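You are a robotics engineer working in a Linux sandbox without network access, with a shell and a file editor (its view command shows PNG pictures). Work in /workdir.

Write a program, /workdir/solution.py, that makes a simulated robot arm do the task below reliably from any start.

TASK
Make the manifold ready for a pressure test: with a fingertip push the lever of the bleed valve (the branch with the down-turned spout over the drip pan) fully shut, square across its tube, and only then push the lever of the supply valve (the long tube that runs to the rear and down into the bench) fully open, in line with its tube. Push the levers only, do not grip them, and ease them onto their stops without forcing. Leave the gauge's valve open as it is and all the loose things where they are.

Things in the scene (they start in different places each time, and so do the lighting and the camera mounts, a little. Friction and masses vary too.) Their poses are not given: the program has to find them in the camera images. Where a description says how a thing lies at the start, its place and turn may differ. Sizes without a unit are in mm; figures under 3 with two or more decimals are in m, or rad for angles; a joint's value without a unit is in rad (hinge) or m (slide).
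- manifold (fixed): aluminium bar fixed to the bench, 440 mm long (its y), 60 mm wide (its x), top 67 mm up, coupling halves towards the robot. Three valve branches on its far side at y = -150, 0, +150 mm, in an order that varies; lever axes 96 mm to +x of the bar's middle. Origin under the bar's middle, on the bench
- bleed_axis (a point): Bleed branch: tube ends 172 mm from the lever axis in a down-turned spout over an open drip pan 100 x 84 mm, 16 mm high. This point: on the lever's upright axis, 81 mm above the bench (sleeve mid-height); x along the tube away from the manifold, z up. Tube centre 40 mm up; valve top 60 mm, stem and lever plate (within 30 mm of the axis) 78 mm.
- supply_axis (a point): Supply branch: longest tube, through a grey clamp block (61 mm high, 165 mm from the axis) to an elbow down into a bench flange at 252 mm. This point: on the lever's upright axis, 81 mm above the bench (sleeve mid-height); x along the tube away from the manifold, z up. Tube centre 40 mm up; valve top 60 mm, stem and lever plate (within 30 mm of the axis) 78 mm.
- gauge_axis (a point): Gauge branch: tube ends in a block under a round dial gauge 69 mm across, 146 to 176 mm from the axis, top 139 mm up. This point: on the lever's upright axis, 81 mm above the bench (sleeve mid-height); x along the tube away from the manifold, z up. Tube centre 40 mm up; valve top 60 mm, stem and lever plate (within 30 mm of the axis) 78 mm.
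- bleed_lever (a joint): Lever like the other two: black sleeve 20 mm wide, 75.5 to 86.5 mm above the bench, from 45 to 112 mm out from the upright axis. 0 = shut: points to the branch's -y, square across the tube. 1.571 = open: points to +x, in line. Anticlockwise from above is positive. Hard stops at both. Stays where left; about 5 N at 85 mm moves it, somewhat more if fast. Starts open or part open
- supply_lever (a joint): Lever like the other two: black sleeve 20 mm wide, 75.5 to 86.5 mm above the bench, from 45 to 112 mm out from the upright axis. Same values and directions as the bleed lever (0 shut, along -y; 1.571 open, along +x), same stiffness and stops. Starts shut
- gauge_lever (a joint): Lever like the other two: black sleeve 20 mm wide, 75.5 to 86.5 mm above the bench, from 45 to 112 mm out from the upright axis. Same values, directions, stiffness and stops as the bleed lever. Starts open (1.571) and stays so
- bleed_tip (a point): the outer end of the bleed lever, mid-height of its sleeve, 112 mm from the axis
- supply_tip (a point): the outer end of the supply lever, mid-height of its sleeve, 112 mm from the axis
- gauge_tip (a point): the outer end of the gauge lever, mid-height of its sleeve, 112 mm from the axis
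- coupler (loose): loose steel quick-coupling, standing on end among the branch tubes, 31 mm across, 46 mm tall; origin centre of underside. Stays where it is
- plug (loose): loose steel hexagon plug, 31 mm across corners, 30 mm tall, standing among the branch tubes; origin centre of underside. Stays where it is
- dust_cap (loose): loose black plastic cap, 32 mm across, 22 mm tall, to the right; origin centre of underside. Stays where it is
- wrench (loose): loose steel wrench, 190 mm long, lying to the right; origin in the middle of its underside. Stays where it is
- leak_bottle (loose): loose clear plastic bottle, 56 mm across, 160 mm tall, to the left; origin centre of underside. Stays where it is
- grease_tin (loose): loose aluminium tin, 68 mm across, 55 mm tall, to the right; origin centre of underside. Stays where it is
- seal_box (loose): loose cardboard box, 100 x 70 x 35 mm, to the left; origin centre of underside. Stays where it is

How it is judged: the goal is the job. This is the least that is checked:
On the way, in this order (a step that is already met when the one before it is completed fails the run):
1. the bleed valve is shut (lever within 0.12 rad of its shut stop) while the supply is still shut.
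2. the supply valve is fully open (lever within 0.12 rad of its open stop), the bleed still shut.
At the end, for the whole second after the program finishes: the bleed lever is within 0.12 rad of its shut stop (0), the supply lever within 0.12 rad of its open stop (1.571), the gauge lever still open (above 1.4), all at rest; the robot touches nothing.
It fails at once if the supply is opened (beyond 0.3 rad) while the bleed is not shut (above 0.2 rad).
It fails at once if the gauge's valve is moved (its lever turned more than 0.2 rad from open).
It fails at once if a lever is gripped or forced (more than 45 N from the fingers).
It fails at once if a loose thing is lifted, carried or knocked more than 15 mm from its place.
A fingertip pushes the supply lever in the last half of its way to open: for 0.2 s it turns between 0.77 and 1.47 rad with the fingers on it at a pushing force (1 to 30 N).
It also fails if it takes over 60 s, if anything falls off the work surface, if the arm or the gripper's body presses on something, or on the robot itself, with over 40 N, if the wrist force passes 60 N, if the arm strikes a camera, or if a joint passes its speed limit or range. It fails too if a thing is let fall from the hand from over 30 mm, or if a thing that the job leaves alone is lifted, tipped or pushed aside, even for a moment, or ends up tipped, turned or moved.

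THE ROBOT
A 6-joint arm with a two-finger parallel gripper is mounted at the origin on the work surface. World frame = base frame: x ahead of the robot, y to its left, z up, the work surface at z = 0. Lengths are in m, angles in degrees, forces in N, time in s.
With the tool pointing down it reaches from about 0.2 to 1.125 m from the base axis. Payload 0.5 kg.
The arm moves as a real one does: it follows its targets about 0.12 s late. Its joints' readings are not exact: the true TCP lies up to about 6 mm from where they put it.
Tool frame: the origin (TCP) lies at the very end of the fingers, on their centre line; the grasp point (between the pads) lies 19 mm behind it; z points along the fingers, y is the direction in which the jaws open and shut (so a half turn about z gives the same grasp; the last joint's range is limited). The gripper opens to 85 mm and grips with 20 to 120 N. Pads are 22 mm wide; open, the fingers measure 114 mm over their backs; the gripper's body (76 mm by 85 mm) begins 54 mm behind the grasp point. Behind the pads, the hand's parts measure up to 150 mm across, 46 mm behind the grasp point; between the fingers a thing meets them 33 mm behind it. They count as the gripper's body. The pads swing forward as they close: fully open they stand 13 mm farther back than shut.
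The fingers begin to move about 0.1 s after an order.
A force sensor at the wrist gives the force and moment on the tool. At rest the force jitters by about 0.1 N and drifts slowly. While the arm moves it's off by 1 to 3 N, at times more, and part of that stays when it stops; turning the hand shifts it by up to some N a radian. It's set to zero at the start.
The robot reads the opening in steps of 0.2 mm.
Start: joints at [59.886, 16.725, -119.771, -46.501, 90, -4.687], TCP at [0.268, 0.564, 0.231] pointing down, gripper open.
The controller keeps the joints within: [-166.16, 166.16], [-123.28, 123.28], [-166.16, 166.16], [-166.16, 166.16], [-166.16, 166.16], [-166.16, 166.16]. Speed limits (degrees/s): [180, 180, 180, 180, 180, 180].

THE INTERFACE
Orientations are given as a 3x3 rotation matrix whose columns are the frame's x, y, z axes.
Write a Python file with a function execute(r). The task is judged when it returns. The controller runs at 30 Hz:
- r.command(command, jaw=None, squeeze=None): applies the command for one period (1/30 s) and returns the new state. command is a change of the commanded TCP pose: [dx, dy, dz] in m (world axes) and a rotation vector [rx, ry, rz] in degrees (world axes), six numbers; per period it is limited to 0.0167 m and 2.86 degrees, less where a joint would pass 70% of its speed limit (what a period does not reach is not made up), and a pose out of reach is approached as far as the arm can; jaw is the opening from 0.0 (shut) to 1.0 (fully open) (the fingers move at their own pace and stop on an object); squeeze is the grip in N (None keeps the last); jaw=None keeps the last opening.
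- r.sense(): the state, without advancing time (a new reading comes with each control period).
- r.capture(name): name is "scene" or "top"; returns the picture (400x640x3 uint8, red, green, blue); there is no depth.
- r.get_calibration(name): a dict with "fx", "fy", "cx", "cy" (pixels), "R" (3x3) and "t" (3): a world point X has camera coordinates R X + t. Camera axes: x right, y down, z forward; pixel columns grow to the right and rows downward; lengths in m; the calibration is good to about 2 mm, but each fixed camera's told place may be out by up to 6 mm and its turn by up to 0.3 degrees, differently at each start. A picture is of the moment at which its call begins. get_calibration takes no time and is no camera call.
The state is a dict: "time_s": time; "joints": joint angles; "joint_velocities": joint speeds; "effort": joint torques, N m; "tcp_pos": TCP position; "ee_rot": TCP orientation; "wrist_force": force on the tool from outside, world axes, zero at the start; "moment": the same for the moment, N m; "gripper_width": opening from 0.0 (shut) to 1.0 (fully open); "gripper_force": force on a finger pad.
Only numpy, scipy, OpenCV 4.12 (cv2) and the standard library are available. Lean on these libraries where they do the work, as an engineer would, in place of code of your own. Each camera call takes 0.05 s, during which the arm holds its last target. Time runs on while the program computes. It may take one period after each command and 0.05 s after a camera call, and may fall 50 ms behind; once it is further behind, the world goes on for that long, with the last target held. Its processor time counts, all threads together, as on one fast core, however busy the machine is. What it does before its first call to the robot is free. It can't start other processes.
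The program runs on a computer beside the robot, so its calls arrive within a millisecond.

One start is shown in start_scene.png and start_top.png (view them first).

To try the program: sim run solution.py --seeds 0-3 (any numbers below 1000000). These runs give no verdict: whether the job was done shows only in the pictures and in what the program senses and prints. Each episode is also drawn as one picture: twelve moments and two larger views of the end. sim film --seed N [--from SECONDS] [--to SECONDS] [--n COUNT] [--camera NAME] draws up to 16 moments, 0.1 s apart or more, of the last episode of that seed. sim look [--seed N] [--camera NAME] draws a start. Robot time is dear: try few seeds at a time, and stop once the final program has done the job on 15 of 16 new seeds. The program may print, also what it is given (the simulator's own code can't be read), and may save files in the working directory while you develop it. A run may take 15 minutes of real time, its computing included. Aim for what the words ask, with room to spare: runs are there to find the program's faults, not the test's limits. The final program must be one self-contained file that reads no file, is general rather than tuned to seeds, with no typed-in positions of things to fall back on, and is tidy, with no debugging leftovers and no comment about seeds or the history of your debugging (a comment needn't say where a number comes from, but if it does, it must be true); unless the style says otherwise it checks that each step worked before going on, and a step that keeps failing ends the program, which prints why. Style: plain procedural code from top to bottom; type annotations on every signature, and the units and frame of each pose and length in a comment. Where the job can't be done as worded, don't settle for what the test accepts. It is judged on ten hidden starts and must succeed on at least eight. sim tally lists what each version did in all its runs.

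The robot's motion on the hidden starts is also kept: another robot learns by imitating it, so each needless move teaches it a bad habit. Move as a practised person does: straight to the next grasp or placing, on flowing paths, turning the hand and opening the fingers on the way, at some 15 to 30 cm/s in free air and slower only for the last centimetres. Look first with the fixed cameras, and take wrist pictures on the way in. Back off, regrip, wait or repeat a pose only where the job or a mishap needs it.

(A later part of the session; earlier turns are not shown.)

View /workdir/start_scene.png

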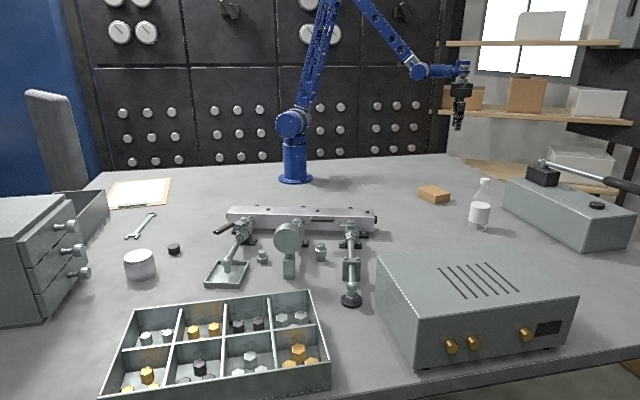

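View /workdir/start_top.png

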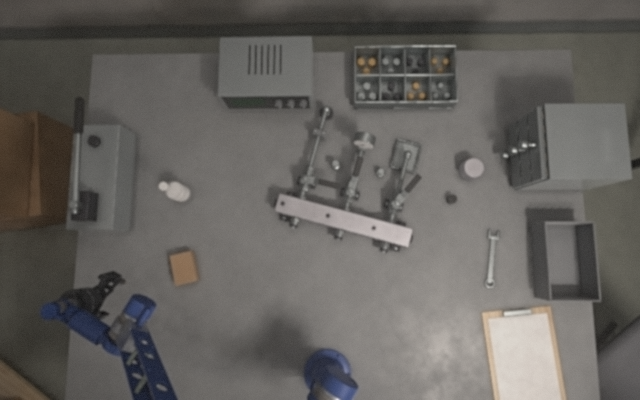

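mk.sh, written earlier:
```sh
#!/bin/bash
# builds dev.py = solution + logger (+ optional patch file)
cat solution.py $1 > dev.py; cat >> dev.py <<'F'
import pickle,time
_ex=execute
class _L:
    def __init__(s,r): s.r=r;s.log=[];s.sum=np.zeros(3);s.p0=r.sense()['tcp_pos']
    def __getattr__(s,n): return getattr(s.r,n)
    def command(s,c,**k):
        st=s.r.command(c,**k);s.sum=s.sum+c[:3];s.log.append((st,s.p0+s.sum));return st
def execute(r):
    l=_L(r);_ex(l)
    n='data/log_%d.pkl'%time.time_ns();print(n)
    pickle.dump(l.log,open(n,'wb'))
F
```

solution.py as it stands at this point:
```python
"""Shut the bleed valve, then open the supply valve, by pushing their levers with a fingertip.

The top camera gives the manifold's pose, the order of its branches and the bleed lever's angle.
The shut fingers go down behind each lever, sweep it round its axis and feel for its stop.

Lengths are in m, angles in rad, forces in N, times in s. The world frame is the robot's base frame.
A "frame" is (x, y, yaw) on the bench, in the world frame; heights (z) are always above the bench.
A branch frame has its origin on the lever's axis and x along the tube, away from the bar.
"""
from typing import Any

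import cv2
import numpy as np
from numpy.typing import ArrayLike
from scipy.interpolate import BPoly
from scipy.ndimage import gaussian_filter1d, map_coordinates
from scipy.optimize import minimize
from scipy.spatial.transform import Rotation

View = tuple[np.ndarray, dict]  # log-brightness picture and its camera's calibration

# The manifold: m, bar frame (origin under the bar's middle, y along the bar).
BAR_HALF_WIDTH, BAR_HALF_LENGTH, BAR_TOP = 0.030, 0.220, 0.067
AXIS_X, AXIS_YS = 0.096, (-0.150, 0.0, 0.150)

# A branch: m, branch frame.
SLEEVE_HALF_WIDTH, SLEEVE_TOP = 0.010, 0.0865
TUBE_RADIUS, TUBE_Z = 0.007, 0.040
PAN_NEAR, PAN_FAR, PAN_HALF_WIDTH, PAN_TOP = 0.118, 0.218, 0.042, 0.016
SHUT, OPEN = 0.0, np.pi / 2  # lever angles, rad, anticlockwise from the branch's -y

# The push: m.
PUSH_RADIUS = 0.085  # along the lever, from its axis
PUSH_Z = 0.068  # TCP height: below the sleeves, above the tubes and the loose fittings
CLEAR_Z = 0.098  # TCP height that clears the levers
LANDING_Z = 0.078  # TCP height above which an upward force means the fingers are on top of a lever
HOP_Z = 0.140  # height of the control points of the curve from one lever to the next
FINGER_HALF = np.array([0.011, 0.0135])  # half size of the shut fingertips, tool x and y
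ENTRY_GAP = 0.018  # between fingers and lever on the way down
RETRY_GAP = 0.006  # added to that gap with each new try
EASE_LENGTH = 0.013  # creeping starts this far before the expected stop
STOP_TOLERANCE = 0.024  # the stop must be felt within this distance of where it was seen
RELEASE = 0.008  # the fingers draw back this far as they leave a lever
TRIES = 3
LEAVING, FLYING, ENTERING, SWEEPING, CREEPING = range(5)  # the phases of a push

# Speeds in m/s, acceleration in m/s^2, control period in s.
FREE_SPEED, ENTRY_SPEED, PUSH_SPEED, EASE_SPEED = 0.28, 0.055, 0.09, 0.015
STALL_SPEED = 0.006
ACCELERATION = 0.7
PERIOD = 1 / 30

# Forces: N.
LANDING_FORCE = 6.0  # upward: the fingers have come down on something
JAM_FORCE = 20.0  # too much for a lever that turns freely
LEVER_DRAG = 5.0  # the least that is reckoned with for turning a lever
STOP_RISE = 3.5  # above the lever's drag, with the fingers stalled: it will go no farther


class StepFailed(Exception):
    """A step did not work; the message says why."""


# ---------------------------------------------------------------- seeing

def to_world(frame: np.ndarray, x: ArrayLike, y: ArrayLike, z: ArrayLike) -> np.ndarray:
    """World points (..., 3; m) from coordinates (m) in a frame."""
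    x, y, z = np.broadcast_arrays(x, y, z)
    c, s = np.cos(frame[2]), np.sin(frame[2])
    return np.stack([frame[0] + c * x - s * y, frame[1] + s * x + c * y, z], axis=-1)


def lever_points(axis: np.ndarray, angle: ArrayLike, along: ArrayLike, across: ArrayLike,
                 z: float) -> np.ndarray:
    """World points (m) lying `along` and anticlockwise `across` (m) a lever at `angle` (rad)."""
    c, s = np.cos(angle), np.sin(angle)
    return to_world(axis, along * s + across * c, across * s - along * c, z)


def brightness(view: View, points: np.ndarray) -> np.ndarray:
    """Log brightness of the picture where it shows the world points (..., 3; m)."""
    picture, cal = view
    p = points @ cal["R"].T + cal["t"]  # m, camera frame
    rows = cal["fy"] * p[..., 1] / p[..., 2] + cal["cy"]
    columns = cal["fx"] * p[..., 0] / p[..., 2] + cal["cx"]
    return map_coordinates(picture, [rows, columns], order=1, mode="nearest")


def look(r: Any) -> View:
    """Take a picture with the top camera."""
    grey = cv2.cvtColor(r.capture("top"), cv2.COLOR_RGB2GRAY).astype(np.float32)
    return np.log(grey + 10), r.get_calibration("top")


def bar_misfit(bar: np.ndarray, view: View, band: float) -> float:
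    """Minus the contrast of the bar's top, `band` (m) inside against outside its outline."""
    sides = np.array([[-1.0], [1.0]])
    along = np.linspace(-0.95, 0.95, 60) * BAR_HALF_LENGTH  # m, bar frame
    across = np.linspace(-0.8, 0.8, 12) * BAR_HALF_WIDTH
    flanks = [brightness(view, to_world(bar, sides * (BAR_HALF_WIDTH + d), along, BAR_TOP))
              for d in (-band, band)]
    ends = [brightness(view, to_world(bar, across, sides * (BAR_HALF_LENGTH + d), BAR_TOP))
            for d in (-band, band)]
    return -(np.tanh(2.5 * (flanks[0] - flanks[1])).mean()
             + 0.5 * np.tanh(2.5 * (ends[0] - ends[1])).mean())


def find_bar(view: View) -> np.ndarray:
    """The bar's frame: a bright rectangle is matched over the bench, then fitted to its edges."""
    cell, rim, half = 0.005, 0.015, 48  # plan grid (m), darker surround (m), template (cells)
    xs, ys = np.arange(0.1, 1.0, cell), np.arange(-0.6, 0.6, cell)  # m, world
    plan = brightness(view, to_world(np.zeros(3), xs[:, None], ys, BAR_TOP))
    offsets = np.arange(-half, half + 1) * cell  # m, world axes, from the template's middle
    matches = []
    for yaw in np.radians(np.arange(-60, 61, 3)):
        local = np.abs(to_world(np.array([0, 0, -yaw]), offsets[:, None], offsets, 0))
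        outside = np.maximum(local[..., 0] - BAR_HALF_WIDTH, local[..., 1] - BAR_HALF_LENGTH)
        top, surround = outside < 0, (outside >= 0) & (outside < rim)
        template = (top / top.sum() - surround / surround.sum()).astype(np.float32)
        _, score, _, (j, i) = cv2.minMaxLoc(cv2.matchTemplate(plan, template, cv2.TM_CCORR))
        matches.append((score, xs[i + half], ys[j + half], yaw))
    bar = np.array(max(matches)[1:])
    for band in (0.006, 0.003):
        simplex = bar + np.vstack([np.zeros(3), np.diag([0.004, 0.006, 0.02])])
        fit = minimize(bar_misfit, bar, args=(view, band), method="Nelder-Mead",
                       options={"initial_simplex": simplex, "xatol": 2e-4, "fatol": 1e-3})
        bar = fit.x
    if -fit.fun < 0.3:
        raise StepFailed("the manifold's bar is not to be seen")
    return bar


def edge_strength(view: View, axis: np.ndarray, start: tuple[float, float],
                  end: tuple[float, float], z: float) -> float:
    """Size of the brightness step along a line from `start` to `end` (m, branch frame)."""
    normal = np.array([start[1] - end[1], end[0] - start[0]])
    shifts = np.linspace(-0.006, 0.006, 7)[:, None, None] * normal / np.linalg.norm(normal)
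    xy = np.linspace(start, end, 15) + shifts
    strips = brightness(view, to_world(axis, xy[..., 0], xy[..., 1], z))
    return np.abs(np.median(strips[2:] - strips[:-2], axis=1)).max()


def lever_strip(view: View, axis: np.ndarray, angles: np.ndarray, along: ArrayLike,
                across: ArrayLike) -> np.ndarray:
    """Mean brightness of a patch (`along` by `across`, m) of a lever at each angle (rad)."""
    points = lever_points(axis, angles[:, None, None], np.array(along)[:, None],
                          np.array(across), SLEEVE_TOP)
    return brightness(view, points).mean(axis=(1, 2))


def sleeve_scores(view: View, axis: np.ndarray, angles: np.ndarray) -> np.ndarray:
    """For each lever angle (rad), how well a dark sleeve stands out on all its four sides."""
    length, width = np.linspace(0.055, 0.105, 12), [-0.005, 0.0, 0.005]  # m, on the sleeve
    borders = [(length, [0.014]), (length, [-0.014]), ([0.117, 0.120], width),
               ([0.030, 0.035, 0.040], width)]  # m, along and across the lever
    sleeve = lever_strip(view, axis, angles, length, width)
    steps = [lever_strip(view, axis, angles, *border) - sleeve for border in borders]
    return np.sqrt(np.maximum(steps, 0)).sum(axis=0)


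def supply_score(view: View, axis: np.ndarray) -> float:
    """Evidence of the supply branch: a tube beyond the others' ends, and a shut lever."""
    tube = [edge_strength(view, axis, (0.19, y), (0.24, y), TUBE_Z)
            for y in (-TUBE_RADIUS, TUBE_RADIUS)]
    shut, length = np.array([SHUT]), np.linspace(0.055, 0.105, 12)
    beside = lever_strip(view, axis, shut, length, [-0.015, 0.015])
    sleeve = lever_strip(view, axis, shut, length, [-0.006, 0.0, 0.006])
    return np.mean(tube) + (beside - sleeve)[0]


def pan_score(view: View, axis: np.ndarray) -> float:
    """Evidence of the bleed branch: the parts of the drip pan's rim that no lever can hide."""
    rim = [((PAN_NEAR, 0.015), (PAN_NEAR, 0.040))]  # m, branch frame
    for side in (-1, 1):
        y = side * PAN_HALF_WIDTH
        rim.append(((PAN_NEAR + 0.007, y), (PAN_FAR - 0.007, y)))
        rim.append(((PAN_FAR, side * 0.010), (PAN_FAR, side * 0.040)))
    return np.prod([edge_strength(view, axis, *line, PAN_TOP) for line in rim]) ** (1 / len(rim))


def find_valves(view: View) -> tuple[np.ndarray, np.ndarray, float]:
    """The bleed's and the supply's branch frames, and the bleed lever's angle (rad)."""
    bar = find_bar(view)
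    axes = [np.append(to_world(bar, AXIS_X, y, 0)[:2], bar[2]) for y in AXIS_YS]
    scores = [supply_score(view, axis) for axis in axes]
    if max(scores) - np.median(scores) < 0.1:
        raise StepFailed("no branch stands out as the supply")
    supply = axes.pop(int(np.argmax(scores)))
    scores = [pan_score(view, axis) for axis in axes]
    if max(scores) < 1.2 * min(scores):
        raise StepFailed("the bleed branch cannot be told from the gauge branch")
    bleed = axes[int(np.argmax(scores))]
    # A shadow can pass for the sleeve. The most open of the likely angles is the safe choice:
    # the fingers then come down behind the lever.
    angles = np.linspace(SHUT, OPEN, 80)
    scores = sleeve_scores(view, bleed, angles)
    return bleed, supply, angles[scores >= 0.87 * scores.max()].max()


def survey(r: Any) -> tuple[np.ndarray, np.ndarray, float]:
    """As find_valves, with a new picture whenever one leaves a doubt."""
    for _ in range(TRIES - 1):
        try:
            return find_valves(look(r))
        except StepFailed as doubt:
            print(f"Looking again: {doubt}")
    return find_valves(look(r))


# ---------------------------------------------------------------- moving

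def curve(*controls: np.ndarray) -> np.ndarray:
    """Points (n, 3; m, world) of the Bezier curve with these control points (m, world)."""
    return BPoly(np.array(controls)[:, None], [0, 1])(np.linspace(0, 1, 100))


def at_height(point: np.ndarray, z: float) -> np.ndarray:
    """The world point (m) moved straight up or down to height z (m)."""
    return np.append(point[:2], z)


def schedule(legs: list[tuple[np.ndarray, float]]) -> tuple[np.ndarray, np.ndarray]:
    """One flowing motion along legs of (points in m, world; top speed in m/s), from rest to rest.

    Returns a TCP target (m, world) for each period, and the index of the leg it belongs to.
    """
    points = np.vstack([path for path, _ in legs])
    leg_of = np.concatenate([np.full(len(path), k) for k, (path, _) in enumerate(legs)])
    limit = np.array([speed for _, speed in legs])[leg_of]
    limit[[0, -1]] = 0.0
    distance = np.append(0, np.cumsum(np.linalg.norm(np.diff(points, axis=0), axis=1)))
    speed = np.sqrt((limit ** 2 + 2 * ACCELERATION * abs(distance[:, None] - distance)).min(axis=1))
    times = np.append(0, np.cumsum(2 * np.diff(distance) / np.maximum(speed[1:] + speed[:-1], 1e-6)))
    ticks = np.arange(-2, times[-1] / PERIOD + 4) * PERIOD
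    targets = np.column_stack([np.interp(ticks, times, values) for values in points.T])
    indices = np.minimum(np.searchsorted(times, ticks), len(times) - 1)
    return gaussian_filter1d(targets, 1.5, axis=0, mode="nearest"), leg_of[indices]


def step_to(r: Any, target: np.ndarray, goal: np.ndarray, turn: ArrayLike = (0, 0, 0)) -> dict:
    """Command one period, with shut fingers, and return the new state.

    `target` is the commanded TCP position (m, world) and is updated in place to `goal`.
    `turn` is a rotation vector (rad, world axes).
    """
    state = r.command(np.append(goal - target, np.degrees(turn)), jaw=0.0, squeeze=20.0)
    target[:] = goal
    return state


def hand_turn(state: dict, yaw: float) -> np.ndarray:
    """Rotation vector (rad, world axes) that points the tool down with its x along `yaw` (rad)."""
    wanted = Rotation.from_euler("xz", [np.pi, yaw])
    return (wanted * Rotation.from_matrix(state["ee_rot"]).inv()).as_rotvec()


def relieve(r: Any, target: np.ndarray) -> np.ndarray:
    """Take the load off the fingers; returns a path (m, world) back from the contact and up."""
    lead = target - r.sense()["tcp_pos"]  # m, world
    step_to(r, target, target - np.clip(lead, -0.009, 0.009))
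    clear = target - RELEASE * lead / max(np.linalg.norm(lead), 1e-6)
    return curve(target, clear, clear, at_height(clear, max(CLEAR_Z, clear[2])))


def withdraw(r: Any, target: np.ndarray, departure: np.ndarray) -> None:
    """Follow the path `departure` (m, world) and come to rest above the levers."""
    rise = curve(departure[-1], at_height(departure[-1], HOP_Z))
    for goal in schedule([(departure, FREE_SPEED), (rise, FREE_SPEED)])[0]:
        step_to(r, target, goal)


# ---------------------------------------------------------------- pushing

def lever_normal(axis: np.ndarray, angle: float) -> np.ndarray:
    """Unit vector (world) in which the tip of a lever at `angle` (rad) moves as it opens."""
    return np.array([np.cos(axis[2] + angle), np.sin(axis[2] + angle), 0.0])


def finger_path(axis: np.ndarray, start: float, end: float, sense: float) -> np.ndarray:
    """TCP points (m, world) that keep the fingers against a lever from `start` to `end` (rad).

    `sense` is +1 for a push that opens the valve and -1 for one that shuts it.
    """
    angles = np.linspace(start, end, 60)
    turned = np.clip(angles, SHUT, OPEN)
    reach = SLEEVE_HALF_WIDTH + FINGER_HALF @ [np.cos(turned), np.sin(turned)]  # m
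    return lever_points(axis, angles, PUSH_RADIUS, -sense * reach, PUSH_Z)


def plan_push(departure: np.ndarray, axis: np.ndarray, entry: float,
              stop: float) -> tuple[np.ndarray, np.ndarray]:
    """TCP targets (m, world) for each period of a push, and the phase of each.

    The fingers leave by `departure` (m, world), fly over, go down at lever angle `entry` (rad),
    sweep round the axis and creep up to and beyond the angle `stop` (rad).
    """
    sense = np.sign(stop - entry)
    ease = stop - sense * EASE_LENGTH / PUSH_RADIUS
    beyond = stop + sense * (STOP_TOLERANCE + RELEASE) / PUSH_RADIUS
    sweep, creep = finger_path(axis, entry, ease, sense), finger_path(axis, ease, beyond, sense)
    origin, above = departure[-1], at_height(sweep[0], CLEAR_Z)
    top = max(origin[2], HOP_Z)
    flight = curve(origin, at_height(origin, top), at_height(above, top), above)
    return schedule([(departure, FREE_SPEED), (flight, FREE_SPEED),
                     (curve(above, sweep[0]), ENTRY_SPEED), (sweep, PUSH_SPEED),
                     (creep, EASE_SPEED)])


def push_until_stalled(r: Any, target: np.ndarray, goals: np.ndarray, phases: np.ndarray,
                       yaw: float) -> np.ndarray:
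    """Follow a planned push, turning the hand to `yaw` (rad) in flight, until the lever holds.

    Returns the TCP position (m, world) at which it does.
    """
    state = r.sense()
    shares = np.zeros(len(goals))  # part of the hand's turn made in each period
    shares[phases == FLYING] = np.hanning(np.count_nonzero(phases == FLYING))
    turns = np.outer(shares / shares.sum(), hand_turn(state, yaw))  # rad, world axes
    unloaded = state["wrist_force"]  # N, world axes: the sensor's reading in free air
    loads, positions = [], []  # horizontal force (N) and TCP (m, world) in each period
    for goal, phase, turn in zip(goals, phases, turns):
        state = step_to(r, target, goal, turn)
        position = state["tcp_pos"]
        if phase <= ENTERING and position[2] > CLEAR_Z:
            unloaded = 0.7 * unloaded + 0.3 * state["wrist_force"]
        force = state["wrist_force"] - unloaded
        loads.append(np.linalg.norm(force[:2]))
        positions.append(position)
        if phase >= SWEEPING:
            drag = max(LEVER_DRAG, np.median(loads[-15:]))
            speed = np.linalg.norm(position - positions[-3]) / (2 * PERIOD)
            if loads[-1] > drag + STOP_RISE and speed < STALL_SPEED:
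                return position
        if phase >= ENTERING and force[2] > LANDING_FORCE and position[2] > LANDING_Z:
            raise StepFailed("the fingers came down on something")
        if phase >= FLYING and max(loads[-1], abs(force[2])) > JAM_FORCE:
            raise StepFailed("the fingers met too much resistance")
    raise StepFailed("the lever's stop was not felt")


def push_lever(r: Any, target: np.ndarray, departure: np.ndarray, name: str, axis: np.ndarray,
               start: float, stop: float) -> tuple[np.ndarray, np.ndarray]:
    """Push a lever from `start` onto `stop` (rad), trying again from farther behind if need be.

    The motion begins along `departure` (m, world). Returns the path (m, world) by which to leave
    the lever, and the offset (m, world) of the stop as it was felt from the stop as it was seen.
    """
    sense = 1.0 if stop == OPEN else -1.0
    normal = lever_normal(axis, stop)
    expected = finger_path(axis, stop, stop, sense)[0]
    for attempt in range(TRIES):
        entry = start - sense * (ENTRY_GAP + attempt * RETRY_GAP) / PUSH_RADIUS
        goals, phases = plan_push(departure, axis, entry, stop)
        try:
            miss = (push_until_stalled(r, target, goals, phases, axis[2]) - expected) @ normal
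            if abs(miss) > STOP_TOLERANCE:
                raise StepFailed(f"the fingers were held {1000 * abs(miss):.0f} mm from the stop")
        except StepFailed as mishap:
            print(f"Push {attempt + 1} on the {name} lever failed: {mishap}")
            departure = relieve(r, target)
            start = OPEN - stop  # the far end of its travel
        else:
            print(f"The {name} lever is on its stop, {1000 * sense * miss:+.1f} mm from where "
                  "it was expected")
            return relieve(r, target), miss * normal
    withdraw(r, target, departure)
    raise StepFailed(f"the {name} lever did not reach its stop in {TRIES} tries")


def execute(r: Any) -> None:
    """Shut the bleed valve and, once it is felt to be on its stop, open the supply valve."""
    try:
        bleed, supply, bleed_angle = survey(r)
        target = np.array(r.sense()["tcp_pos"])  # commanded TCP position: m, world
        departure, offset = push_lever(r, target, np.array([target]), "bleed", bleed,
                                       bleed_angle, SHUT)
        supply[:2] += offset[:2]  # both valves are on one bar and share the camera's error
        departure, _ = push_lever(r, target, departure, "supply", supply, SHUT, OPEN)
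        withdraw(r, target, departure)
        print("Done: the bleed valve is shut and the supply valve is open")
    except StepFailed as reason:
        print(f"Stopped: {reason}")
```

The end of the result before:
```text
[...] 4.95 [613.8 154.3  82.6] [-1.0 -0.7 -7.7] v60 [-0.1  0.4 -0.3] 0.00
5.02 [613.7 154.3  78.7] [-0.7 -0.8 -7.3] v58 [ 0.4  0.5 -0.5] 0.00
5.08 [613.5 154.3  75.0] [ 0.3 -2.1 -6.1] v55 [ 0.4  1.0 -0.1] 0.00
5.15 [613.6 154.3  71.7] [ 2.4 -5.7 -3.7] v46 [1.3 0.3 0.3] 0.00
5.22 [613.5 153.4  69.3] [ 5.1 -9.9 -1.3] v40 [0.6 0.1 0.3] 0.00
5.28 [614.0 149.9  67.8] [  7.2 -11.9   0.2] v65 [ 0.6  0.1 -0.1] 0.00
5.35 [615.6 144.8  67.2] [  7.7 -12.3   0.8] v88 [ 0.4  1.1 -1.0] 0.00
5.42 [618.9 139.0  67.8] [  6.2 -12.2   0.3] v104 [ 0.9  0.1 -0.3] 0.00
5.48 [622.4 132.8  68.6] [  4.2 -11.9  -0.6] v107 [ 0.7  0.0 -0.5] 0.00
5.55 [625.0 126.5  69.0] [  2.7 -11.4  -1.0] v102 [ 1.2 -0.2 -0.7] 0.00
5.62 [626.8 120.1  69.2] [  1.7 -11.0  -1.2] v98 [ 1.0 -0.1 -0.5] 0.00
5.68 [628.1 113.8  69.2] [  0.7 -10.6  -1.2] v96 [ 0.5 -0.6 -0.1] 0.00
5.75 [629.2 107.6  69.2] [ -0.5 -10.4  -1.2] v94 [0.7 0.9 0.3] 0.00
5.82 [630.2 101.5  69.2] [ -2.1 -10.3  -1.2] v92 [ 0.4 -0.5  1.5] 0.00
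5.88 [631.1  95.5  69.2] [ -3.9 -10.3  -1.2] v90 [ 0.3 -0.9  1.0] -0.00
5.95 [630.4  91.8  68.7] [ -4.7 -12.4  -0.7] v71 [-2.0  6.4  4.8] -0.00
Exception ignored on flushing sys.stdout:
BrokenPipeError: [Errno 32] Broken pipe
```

```bash
cd /workdir; python3 - <<'E'
s=open('solution.py').read()
s=s.replace('unloaded = state["wrist_force"]  #','unloaded = np.zeros(3)  #')
s=s.replace("0.28, 0.055, 0.09","0.28, 0.035, 0.09")
s=s.replace('''    state = r.sense()
    shares''','''    shares''').replace("hand_turn(state, yaw))","hand_turn(r.sense(), yaw))")
s=s.replace('''    return schedule([(departure, FREE_SPEED), (flight, FREE_SPEED),
                     (curve(above, sweep[0]), ENTRY_SPEED), (sweep, PUSH_SPEED),
                     (creep, EASE_SPEED)])''','''    return schedule([(departure, FREE_SPEED), (flight, FREE_SPEED),
                     (curve(above, sweep[0]), ENTRY_SPEED), (sweep, PUSH_SPEED),
                     (creep, EASE_SPEED)])''')
open('solution.py','w').write(s)
E
./mk.sh fault.py; sim run dev.py --seeds 5-5; awk 'length>100' solution.py; sed -n 20,60p solution.py
```

```text
seed 5: ran (15.75 s)
  peaks (forces smoothed over 0.04 s; joint_speed as a share of its limit): {'wrist_N': 31.74, 'joint_speed': 0.16}
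  printed:
    Push 1 on the bleed lever failed: the fingers came down on something
    The bleed lever is on its stop, +0.0 mm from where it was expected
    The supply lever is on its stop, -3.5 mm from where it was expected
    Done: the bleed valve is shut and the supply valve is open
    data/log_1799220951016566997.pkl
seed 5 drawn, picture: /workdir/pics/film_16_5.png
1 run
    times = np.append(0, np.cumsum(2 * np.diff(distance) / np.maximum(speed[1:] + speed[:-1], 1e-6)))
View = tuple[np.ndarray, dict]  # log-brightness picture and its camera's calibration

# The manifold: m, bar frame (origin under the bar's middle, y along the bar).
BAR_HALF_WIDTH, BAR_HALF_LENGTH, BAR_TOP = 0.030, 0.220, 0.067
AXIS_X, AXIS_YS = 0.096, (-0.150, 0.0, 0.150)

# A branch: m, branch frame.
SLEEVE_HALF_WIDTH, SLEEVE_TOP = 0.010, 0.0865
TUBE_RADIUS, TUBE_Z = 0.007, 0.040
PAN_NEAR, PAN_FAR, PAN_HALF_WIDTH, PAN_TOP = 0.118, 0.218, 0.042, 0.016
SHUT, OPEN = 0.0, np.pi / 2  # lever angles, rad, anticlockwise from the branch's -y

# The push: m.
PUSH_RADIUS = 0.085  # along the lever, from its axis
PUSH_Z = 0.068  # TCP height: below the sleeves, above the tubes and the loose fittings
CLEAR_Z = 0.098  # TCP height that clears the levers
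LANDING_Z = 0.078  # TCP height above which an upward force means the fingers are on top of a lever
HOP_Z = 0.140  # height of the control points of the curve from one lever to the next
FINGER_HALF = np.array([0.011, 0.0135])  # half size of the shut fingertips, tool x and y
ENTRY_GAP = 0.018  # between fingers and lever on the way down
RETRY_GAP = 0.006  # added to that gap with each new try
EASE_LENGTH = 0.013  # creeping starts this far before the expected stop
STOP_TOLERANCE = 0.024  # the stop must be felt within this distance of where it was seen
RELEASE = 0.008  # the fingers draw back this far as they leave a lever
TRIES = 3
LEAVING, FLYING, ENTERING, SWEEPING, CREEPING = range(5)  # the phases of a push

# Speeds in m/s, acceleration in m/s^2, control period in s.
FREE_SPEED, ENTRY_SPEED, PUSH_SPEED, EASE_SPEED = 0.28, 0.035, 0.09, 0.015
STALL_SPEED = 0.006
ACCELERATION = 0.7
PERIOD = 1 / 30

# Forces: N.
LANDING_FORCE = 6.0  # upward: the fingers have come down on something
JAM_FORCE = 20.0  # too much for a lever that turns freely
LEVER_DRAG = 5.0  # the least that is reckoned with for turning a lever
STOP_RISE = 3.5  # above the lever's drag, with the fingers stalled: it will go no farther


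class StepFailed(Exception):
```

```bash
cd /workdir; python3 - <<'E'
s=open('solution.py').read()
s=s.replace("    times = np.append(0, np.cumsum(2 * np.diff(distance) / np.maximum(speed[1:] + speed[:-1], 1e-6)))","    mean_speed = np.maximum((speed[1:] + speed[:-1]) / 2, 1e-6)\n    times = np.append(0, np.cumsum(np.diff(distance) / mean_speed))")
s=s.replace("# the least that is reckoned with for turning a lever","# nominal force to turn a lever")
s=s.replace("HOP_Z = 0.140  # height of the control points of the curve from one lever to the next","HOP_Z = 0.140  # height of the control points of the hop between levers, and of the final rest")
open('solution.py','w').write(s)
E
sim run solution.py --seeds 1000-1007
```

```text
seed 1000: ran (14.73 s, 0.05 s of it while the program computed)
  peaks (forces smoothed over 0.04 s; joint_speed as a share of its limit): {'wrist_N': 11.55, 'joint_speed': 0.17}
  printed:
    The bleed lever is on its stop, +5.0 mm from where it was expected
    The supply lever is on its stop, -6.4 mm from where it was expected
    Done: the bleed valve is shut and the supply valve is open
seed 1001: ran (15.2 s, 0.05 s of it while the program computed)
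  peaks (forces smoothed over 0.04 s; joint_speed as a share of its limit): {'wrist_N': 10.47, 'joint_speed': 0.18}
  printed:
    The bleed lever is on its stop, +0.8 mm from where it was expected
    The supply lever is on its stop, +0.9 mm from where it was expected
    Done: the bleed valve is shut and the supply valve is open
seed 1002: ran (14.77 s, 0.05 s of it while the program computed)
  peaks (forces smoothed over 0.04 s; joint_speed as a share of its limit): {'wrist_N': 14.63, 'joint_speed': 0.16}
  printed:
    The bleed lever is on its stop, +3.9 mm from where it was expected
    The supply lever is on its stop, +1.4 mm from where it was expected
    Done: the bleed valve is shut and the supply valve is open
seed 1003: ran (14.2 s, 0.05 s of it while the program computed)
  peaks (forces smoothed over 0.04 s; joint_speed as a share of its limit): {'wrist_N': 13.28, 'joint_speed': 0.16}
  printed:
    The bleed lever is on its stop, +3.1 mm from where it was expected
    The supply lever is on its stop, -6.0 mm from where it was expected
    Done: the bleed valve is shut and the supply valve is open
seed 1004: ran (14.6 s, 0.05 s of it while the program computed)
  peaks (forces smoothed over 0.04 s; joint_speed as a share of its limit): {'wrist_N': 13.33, 'joint_speed': 0.17}
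  printed:
    The bleed lever is on its stop, -1.5 mm from where it was expected
    The supply lever is on its stop, +5.0 mm from where it was expected
    Done: the bleed valve is shut and the supply valve is open
seed 1005: ran (14.07 s, 0.05 s of it while the program computed)
  peaks (forces smoothed over 0.04 s; joint_speed as a share of its limit): {'wrist_N': 13.68, 'joint_speed': 0.18}
  printed:
    The bleed lever is on its stop, -5.5 mm from where it was expected
    The supply lever is on its stop, +4.1 mm from where it was expected
    Done: the bleed valve is shut and the supply valve is open
seed 1006: ran (13.93 s, 0.05 s of it while the program computed)
  peaks (forces smoothed over 0.04 s; joint_speed as a share of its limit): {'wrist_N': 13.82, 'joint_speed': 0.17}
  printed:
    The bleed lever is on its stop, -1.2 mm from where it was expected
    The supply lever is on its stop, -3.5 mm from where it was expected
    Done: the bleed valve is shut and the supply valve is open
seed 1007: ran (13.87 s, 0.05 s of it while the program computed)
  peaks (forces smoothed over 0.04 s; joint_speed as a share of its limit): {'wrist_N': 13.38, 'joint_speed': 0.22}
  printed:
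    The bleed lever is on its stop, -5.6 mm from where it was expected
    The supply lever is on its stop, +1.3 mm from where it was expected
    Done: the bleed valve is shut and the supply valve is open
seed 1000 drawn, picture: /workdir/pics/film_24_1000.png
seed 1001 drawn, picture: /workdir/pics/film_24_1001.png
seed 1002 drawn, picture: /workdir/pics/film_24_1002.png
seed 1003 drawn, picture: /workdir/pics/film_24_1003.png
seed 1004 drawn, picture: /workdir/pics/film_24_1004.png
seed 1005 drawn, picture: /workdir/pics/film_24_1005.png
seed 1006 drawn, picture: /workdir/pics/film_24_1006.png
seed 1007 drawn, picture: /workdir/pics/film_24_1007.png
8 run
```

```bash
cd /workdir; sim run solution.py --seeds 1008-1015 | grep -v drawn; sim tally
python3 - <<'E'
import cv2,glob,numpy as np
for k in(0,8):
  T=[]
  for s in range(1000+k,1008+k):
    im=cv2.imread(glob.glob(f'pics/film_*_{s}.png')[0])[675:]
    v=np.hstack([cv2.resize(im[90:300,160:420],None,fx=1.7,fy=1.7,interpolation=cv2.INTER_CUBIC),cv2.resize(im[140:350,750:1040],None,fx=1.7,fy=1.7,interpolation=cv2.INTER_CUBIC)])
    cv2.putText(v,str(s),(3,16),0,.6,(0,255,255));T.append(v)
  cv2.imwrite(f'F{k}.png',np.vstack([np.hstack(T[j:j+2]) for j in range(0,8,2)]))
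E
```

View /workdir/F0.png

View /workdir/F8.png

```text
seed 1008: ran (14.07 s, 0.05 s of it while the program computed)
  peaks (forces smoothed over 0.04 s; joint_speed as a share of its limit): {'wrist_N': 12.41, 'joint_speed': 0.15}
  printed:
    The bleed lever is on its stop, +7.8 mm from where it was expected
    The supply lever is on its stop, -2.8 mm from where it was expected
    Done: the bleed valve is shut and the supply valve is open
seed 1009: ran (13.97 s, 0.05 s of it while the program computed)
  peaks (forces smoothed over 0.04 s; joint_speed as a share of its limit): {'wrist_N': 13.43, 'joint_speed': 0.17}
  printed:
    The bleed lever is on its stop, -1.0 mm from where it was expected
    The supply lever is on its stop, -0.9 mm from where it was expected
    Done: the bleed valve is shut and the supply valve is open
seed 1010: ran (12.97 s, 0.05 s of it while the program computed)
  peaks (forces smoothed over 0.04 s; joint_speed as a share of its limit): {'wrist_N': 14.74, 'joint_speed': 0.16}
  printed:
    The bleed lever is on its stop, -2.9 mm from where it was expected
    The supply lever is on its stop, -4.9 mm from where it was expected
    Done: the bleed valve is shut and the supply valve is open
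seed 1011: ran (14.1 s, 0.05 s of it while the program computed)
  peaks (forces smoothed over 0.04 s; joint_speed as a share of its limit): {'wrist_N': 13.32, 'joint_speed': 0.16}
  printed:
    The bleed lever is on its stop, +5.9 mm from where it was expected
    The supply lever is on its stop, -5.4 mm from where it was expected
    Done: the bleed valve is shut and the supply valve is open
seed 1012: ran (14.93 s, 0.05 s of it while the program computed)
  peaks (forces smoothed over 0.04 s; joint_speed as a share of its limit): {'wrist_N': 11.3, 'joint_speed': 0.17}
  printed:
    The bleed lever is on its stop, +8.7 mm from where it was expected
    The supply lever is on its stop, -2.6 mm from where it was expected
    Done: the bleed valve is shut and the supply valve is open
seed 1013: ran (14.07 s, 0.05 s of it while the program computed)
  peaks (forces smoothed over 0.04 s; joint_speed as a share of its limit): {'wrist_N': 13.04, 'joint_speed': 0.17}
  printed:
    The bleed lever is on its stop, -0.4 mm from where it was expected
    The supply lever is on its stop, -5.4 mm from where it was expected
    Done: the bleed valve is shut and the supply valve is open
seed 1014: ran (13.3 s, 0.05 s of it while the program computed)
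  peaks (forces smoothed over 0.04 s; joint_speed as a share of its limit): {'wrist_N': 15.48, 'joint_speed': 0.16}
  printed:
    The bleed lever is on its stop, -1.6 mm from where it was expected
    The supply lever is on its stop, -8.4 mm from where it was expected
    Done: the bleed valve is shut and the supply valve is open
seed 1015: ran (12.72 s)
  peaks (forces smoothed over 0.04 s; joint_speed as a share of its limit): {'wrist_N': 15.85, 'joint_speed': 0.19}
  printed:
    The bleed lever is on its stop, -7.6 mm from where it was expected
    The supply lever is on its stop, -7.2 mm from where it was expected
    Done: the bleed valve is shut and the supply valve is open
8 run
version 1, grab.py: 8 runs, on seeds 0-7; peak wrist force 0 N, highest fall 0 mm, largest shift of a thing to be left alone 0 mm
version 2, dev.py: 2 runs, on seeds 0-1; peak wrist force 22 N, highest fall 0 mm, largest shift of a thing to be left alone 0 mm
version 3, dev.py: 4 runs, on seeds 1-4; peak wrist force 16 N, highest fall 0 mm, largest shift of a thing to be left alone 0 mm
version 4, dev.py: 1 runs, on seeds 5; peak wrist force 39 N, highest fall 0 mm, largest shift of a thing to be left alone 0 mm
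version 5, dev.py: 1 runs, on seeds 5; peak wrist force 32 N, highest fall 0 mm, largest shift of a thing to be left alone 0 mm
version 6, solution.py as it stands: 16 runs, on seeds 1000-1015; peak wrist force 16 N, highest fall 0 mm, largest shift of a thing to be left alone 0 mm
```

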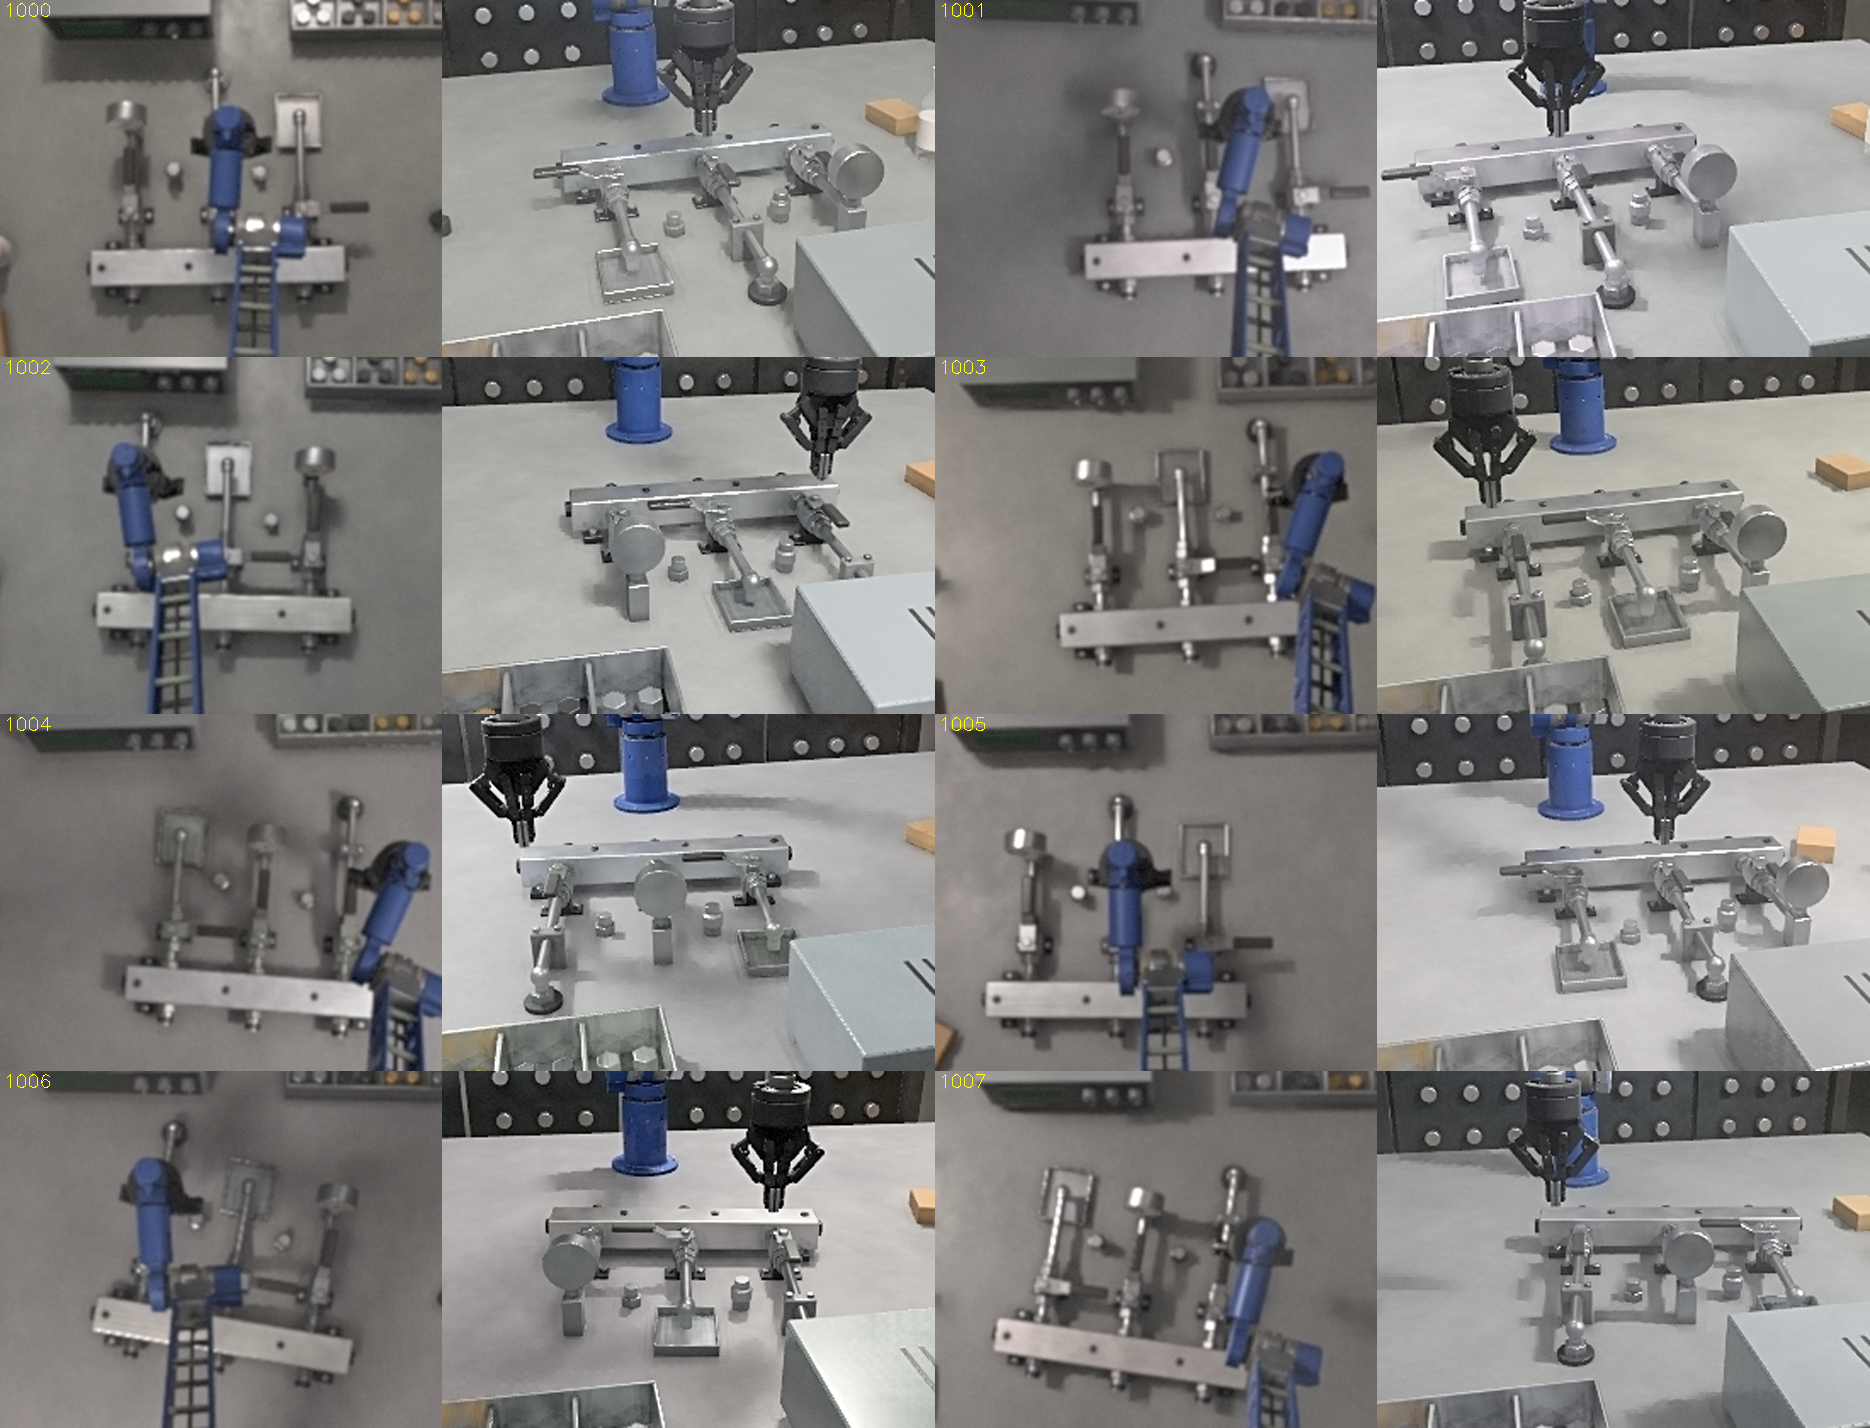

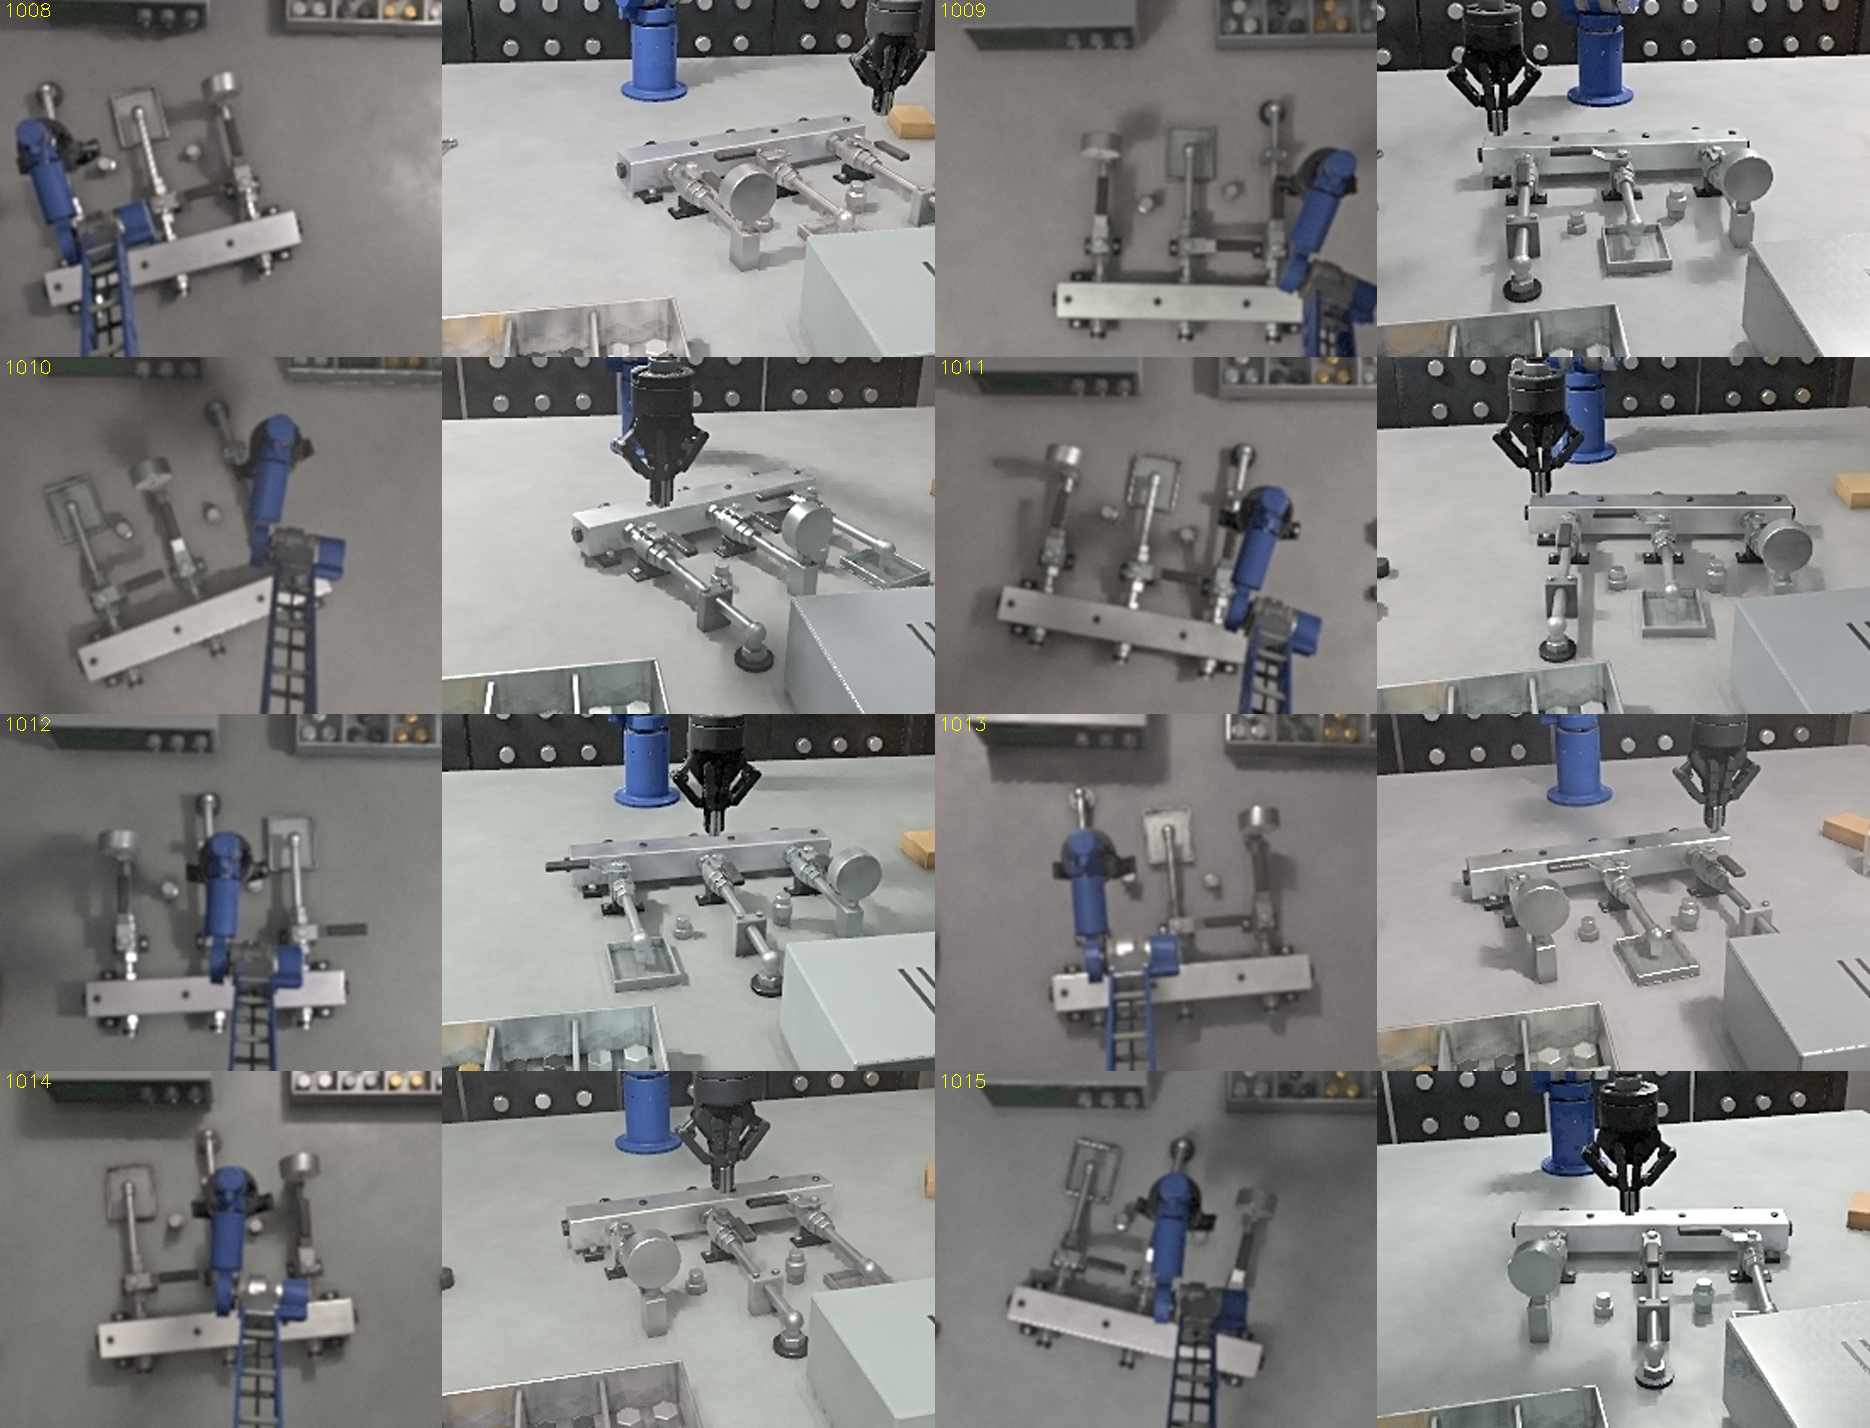

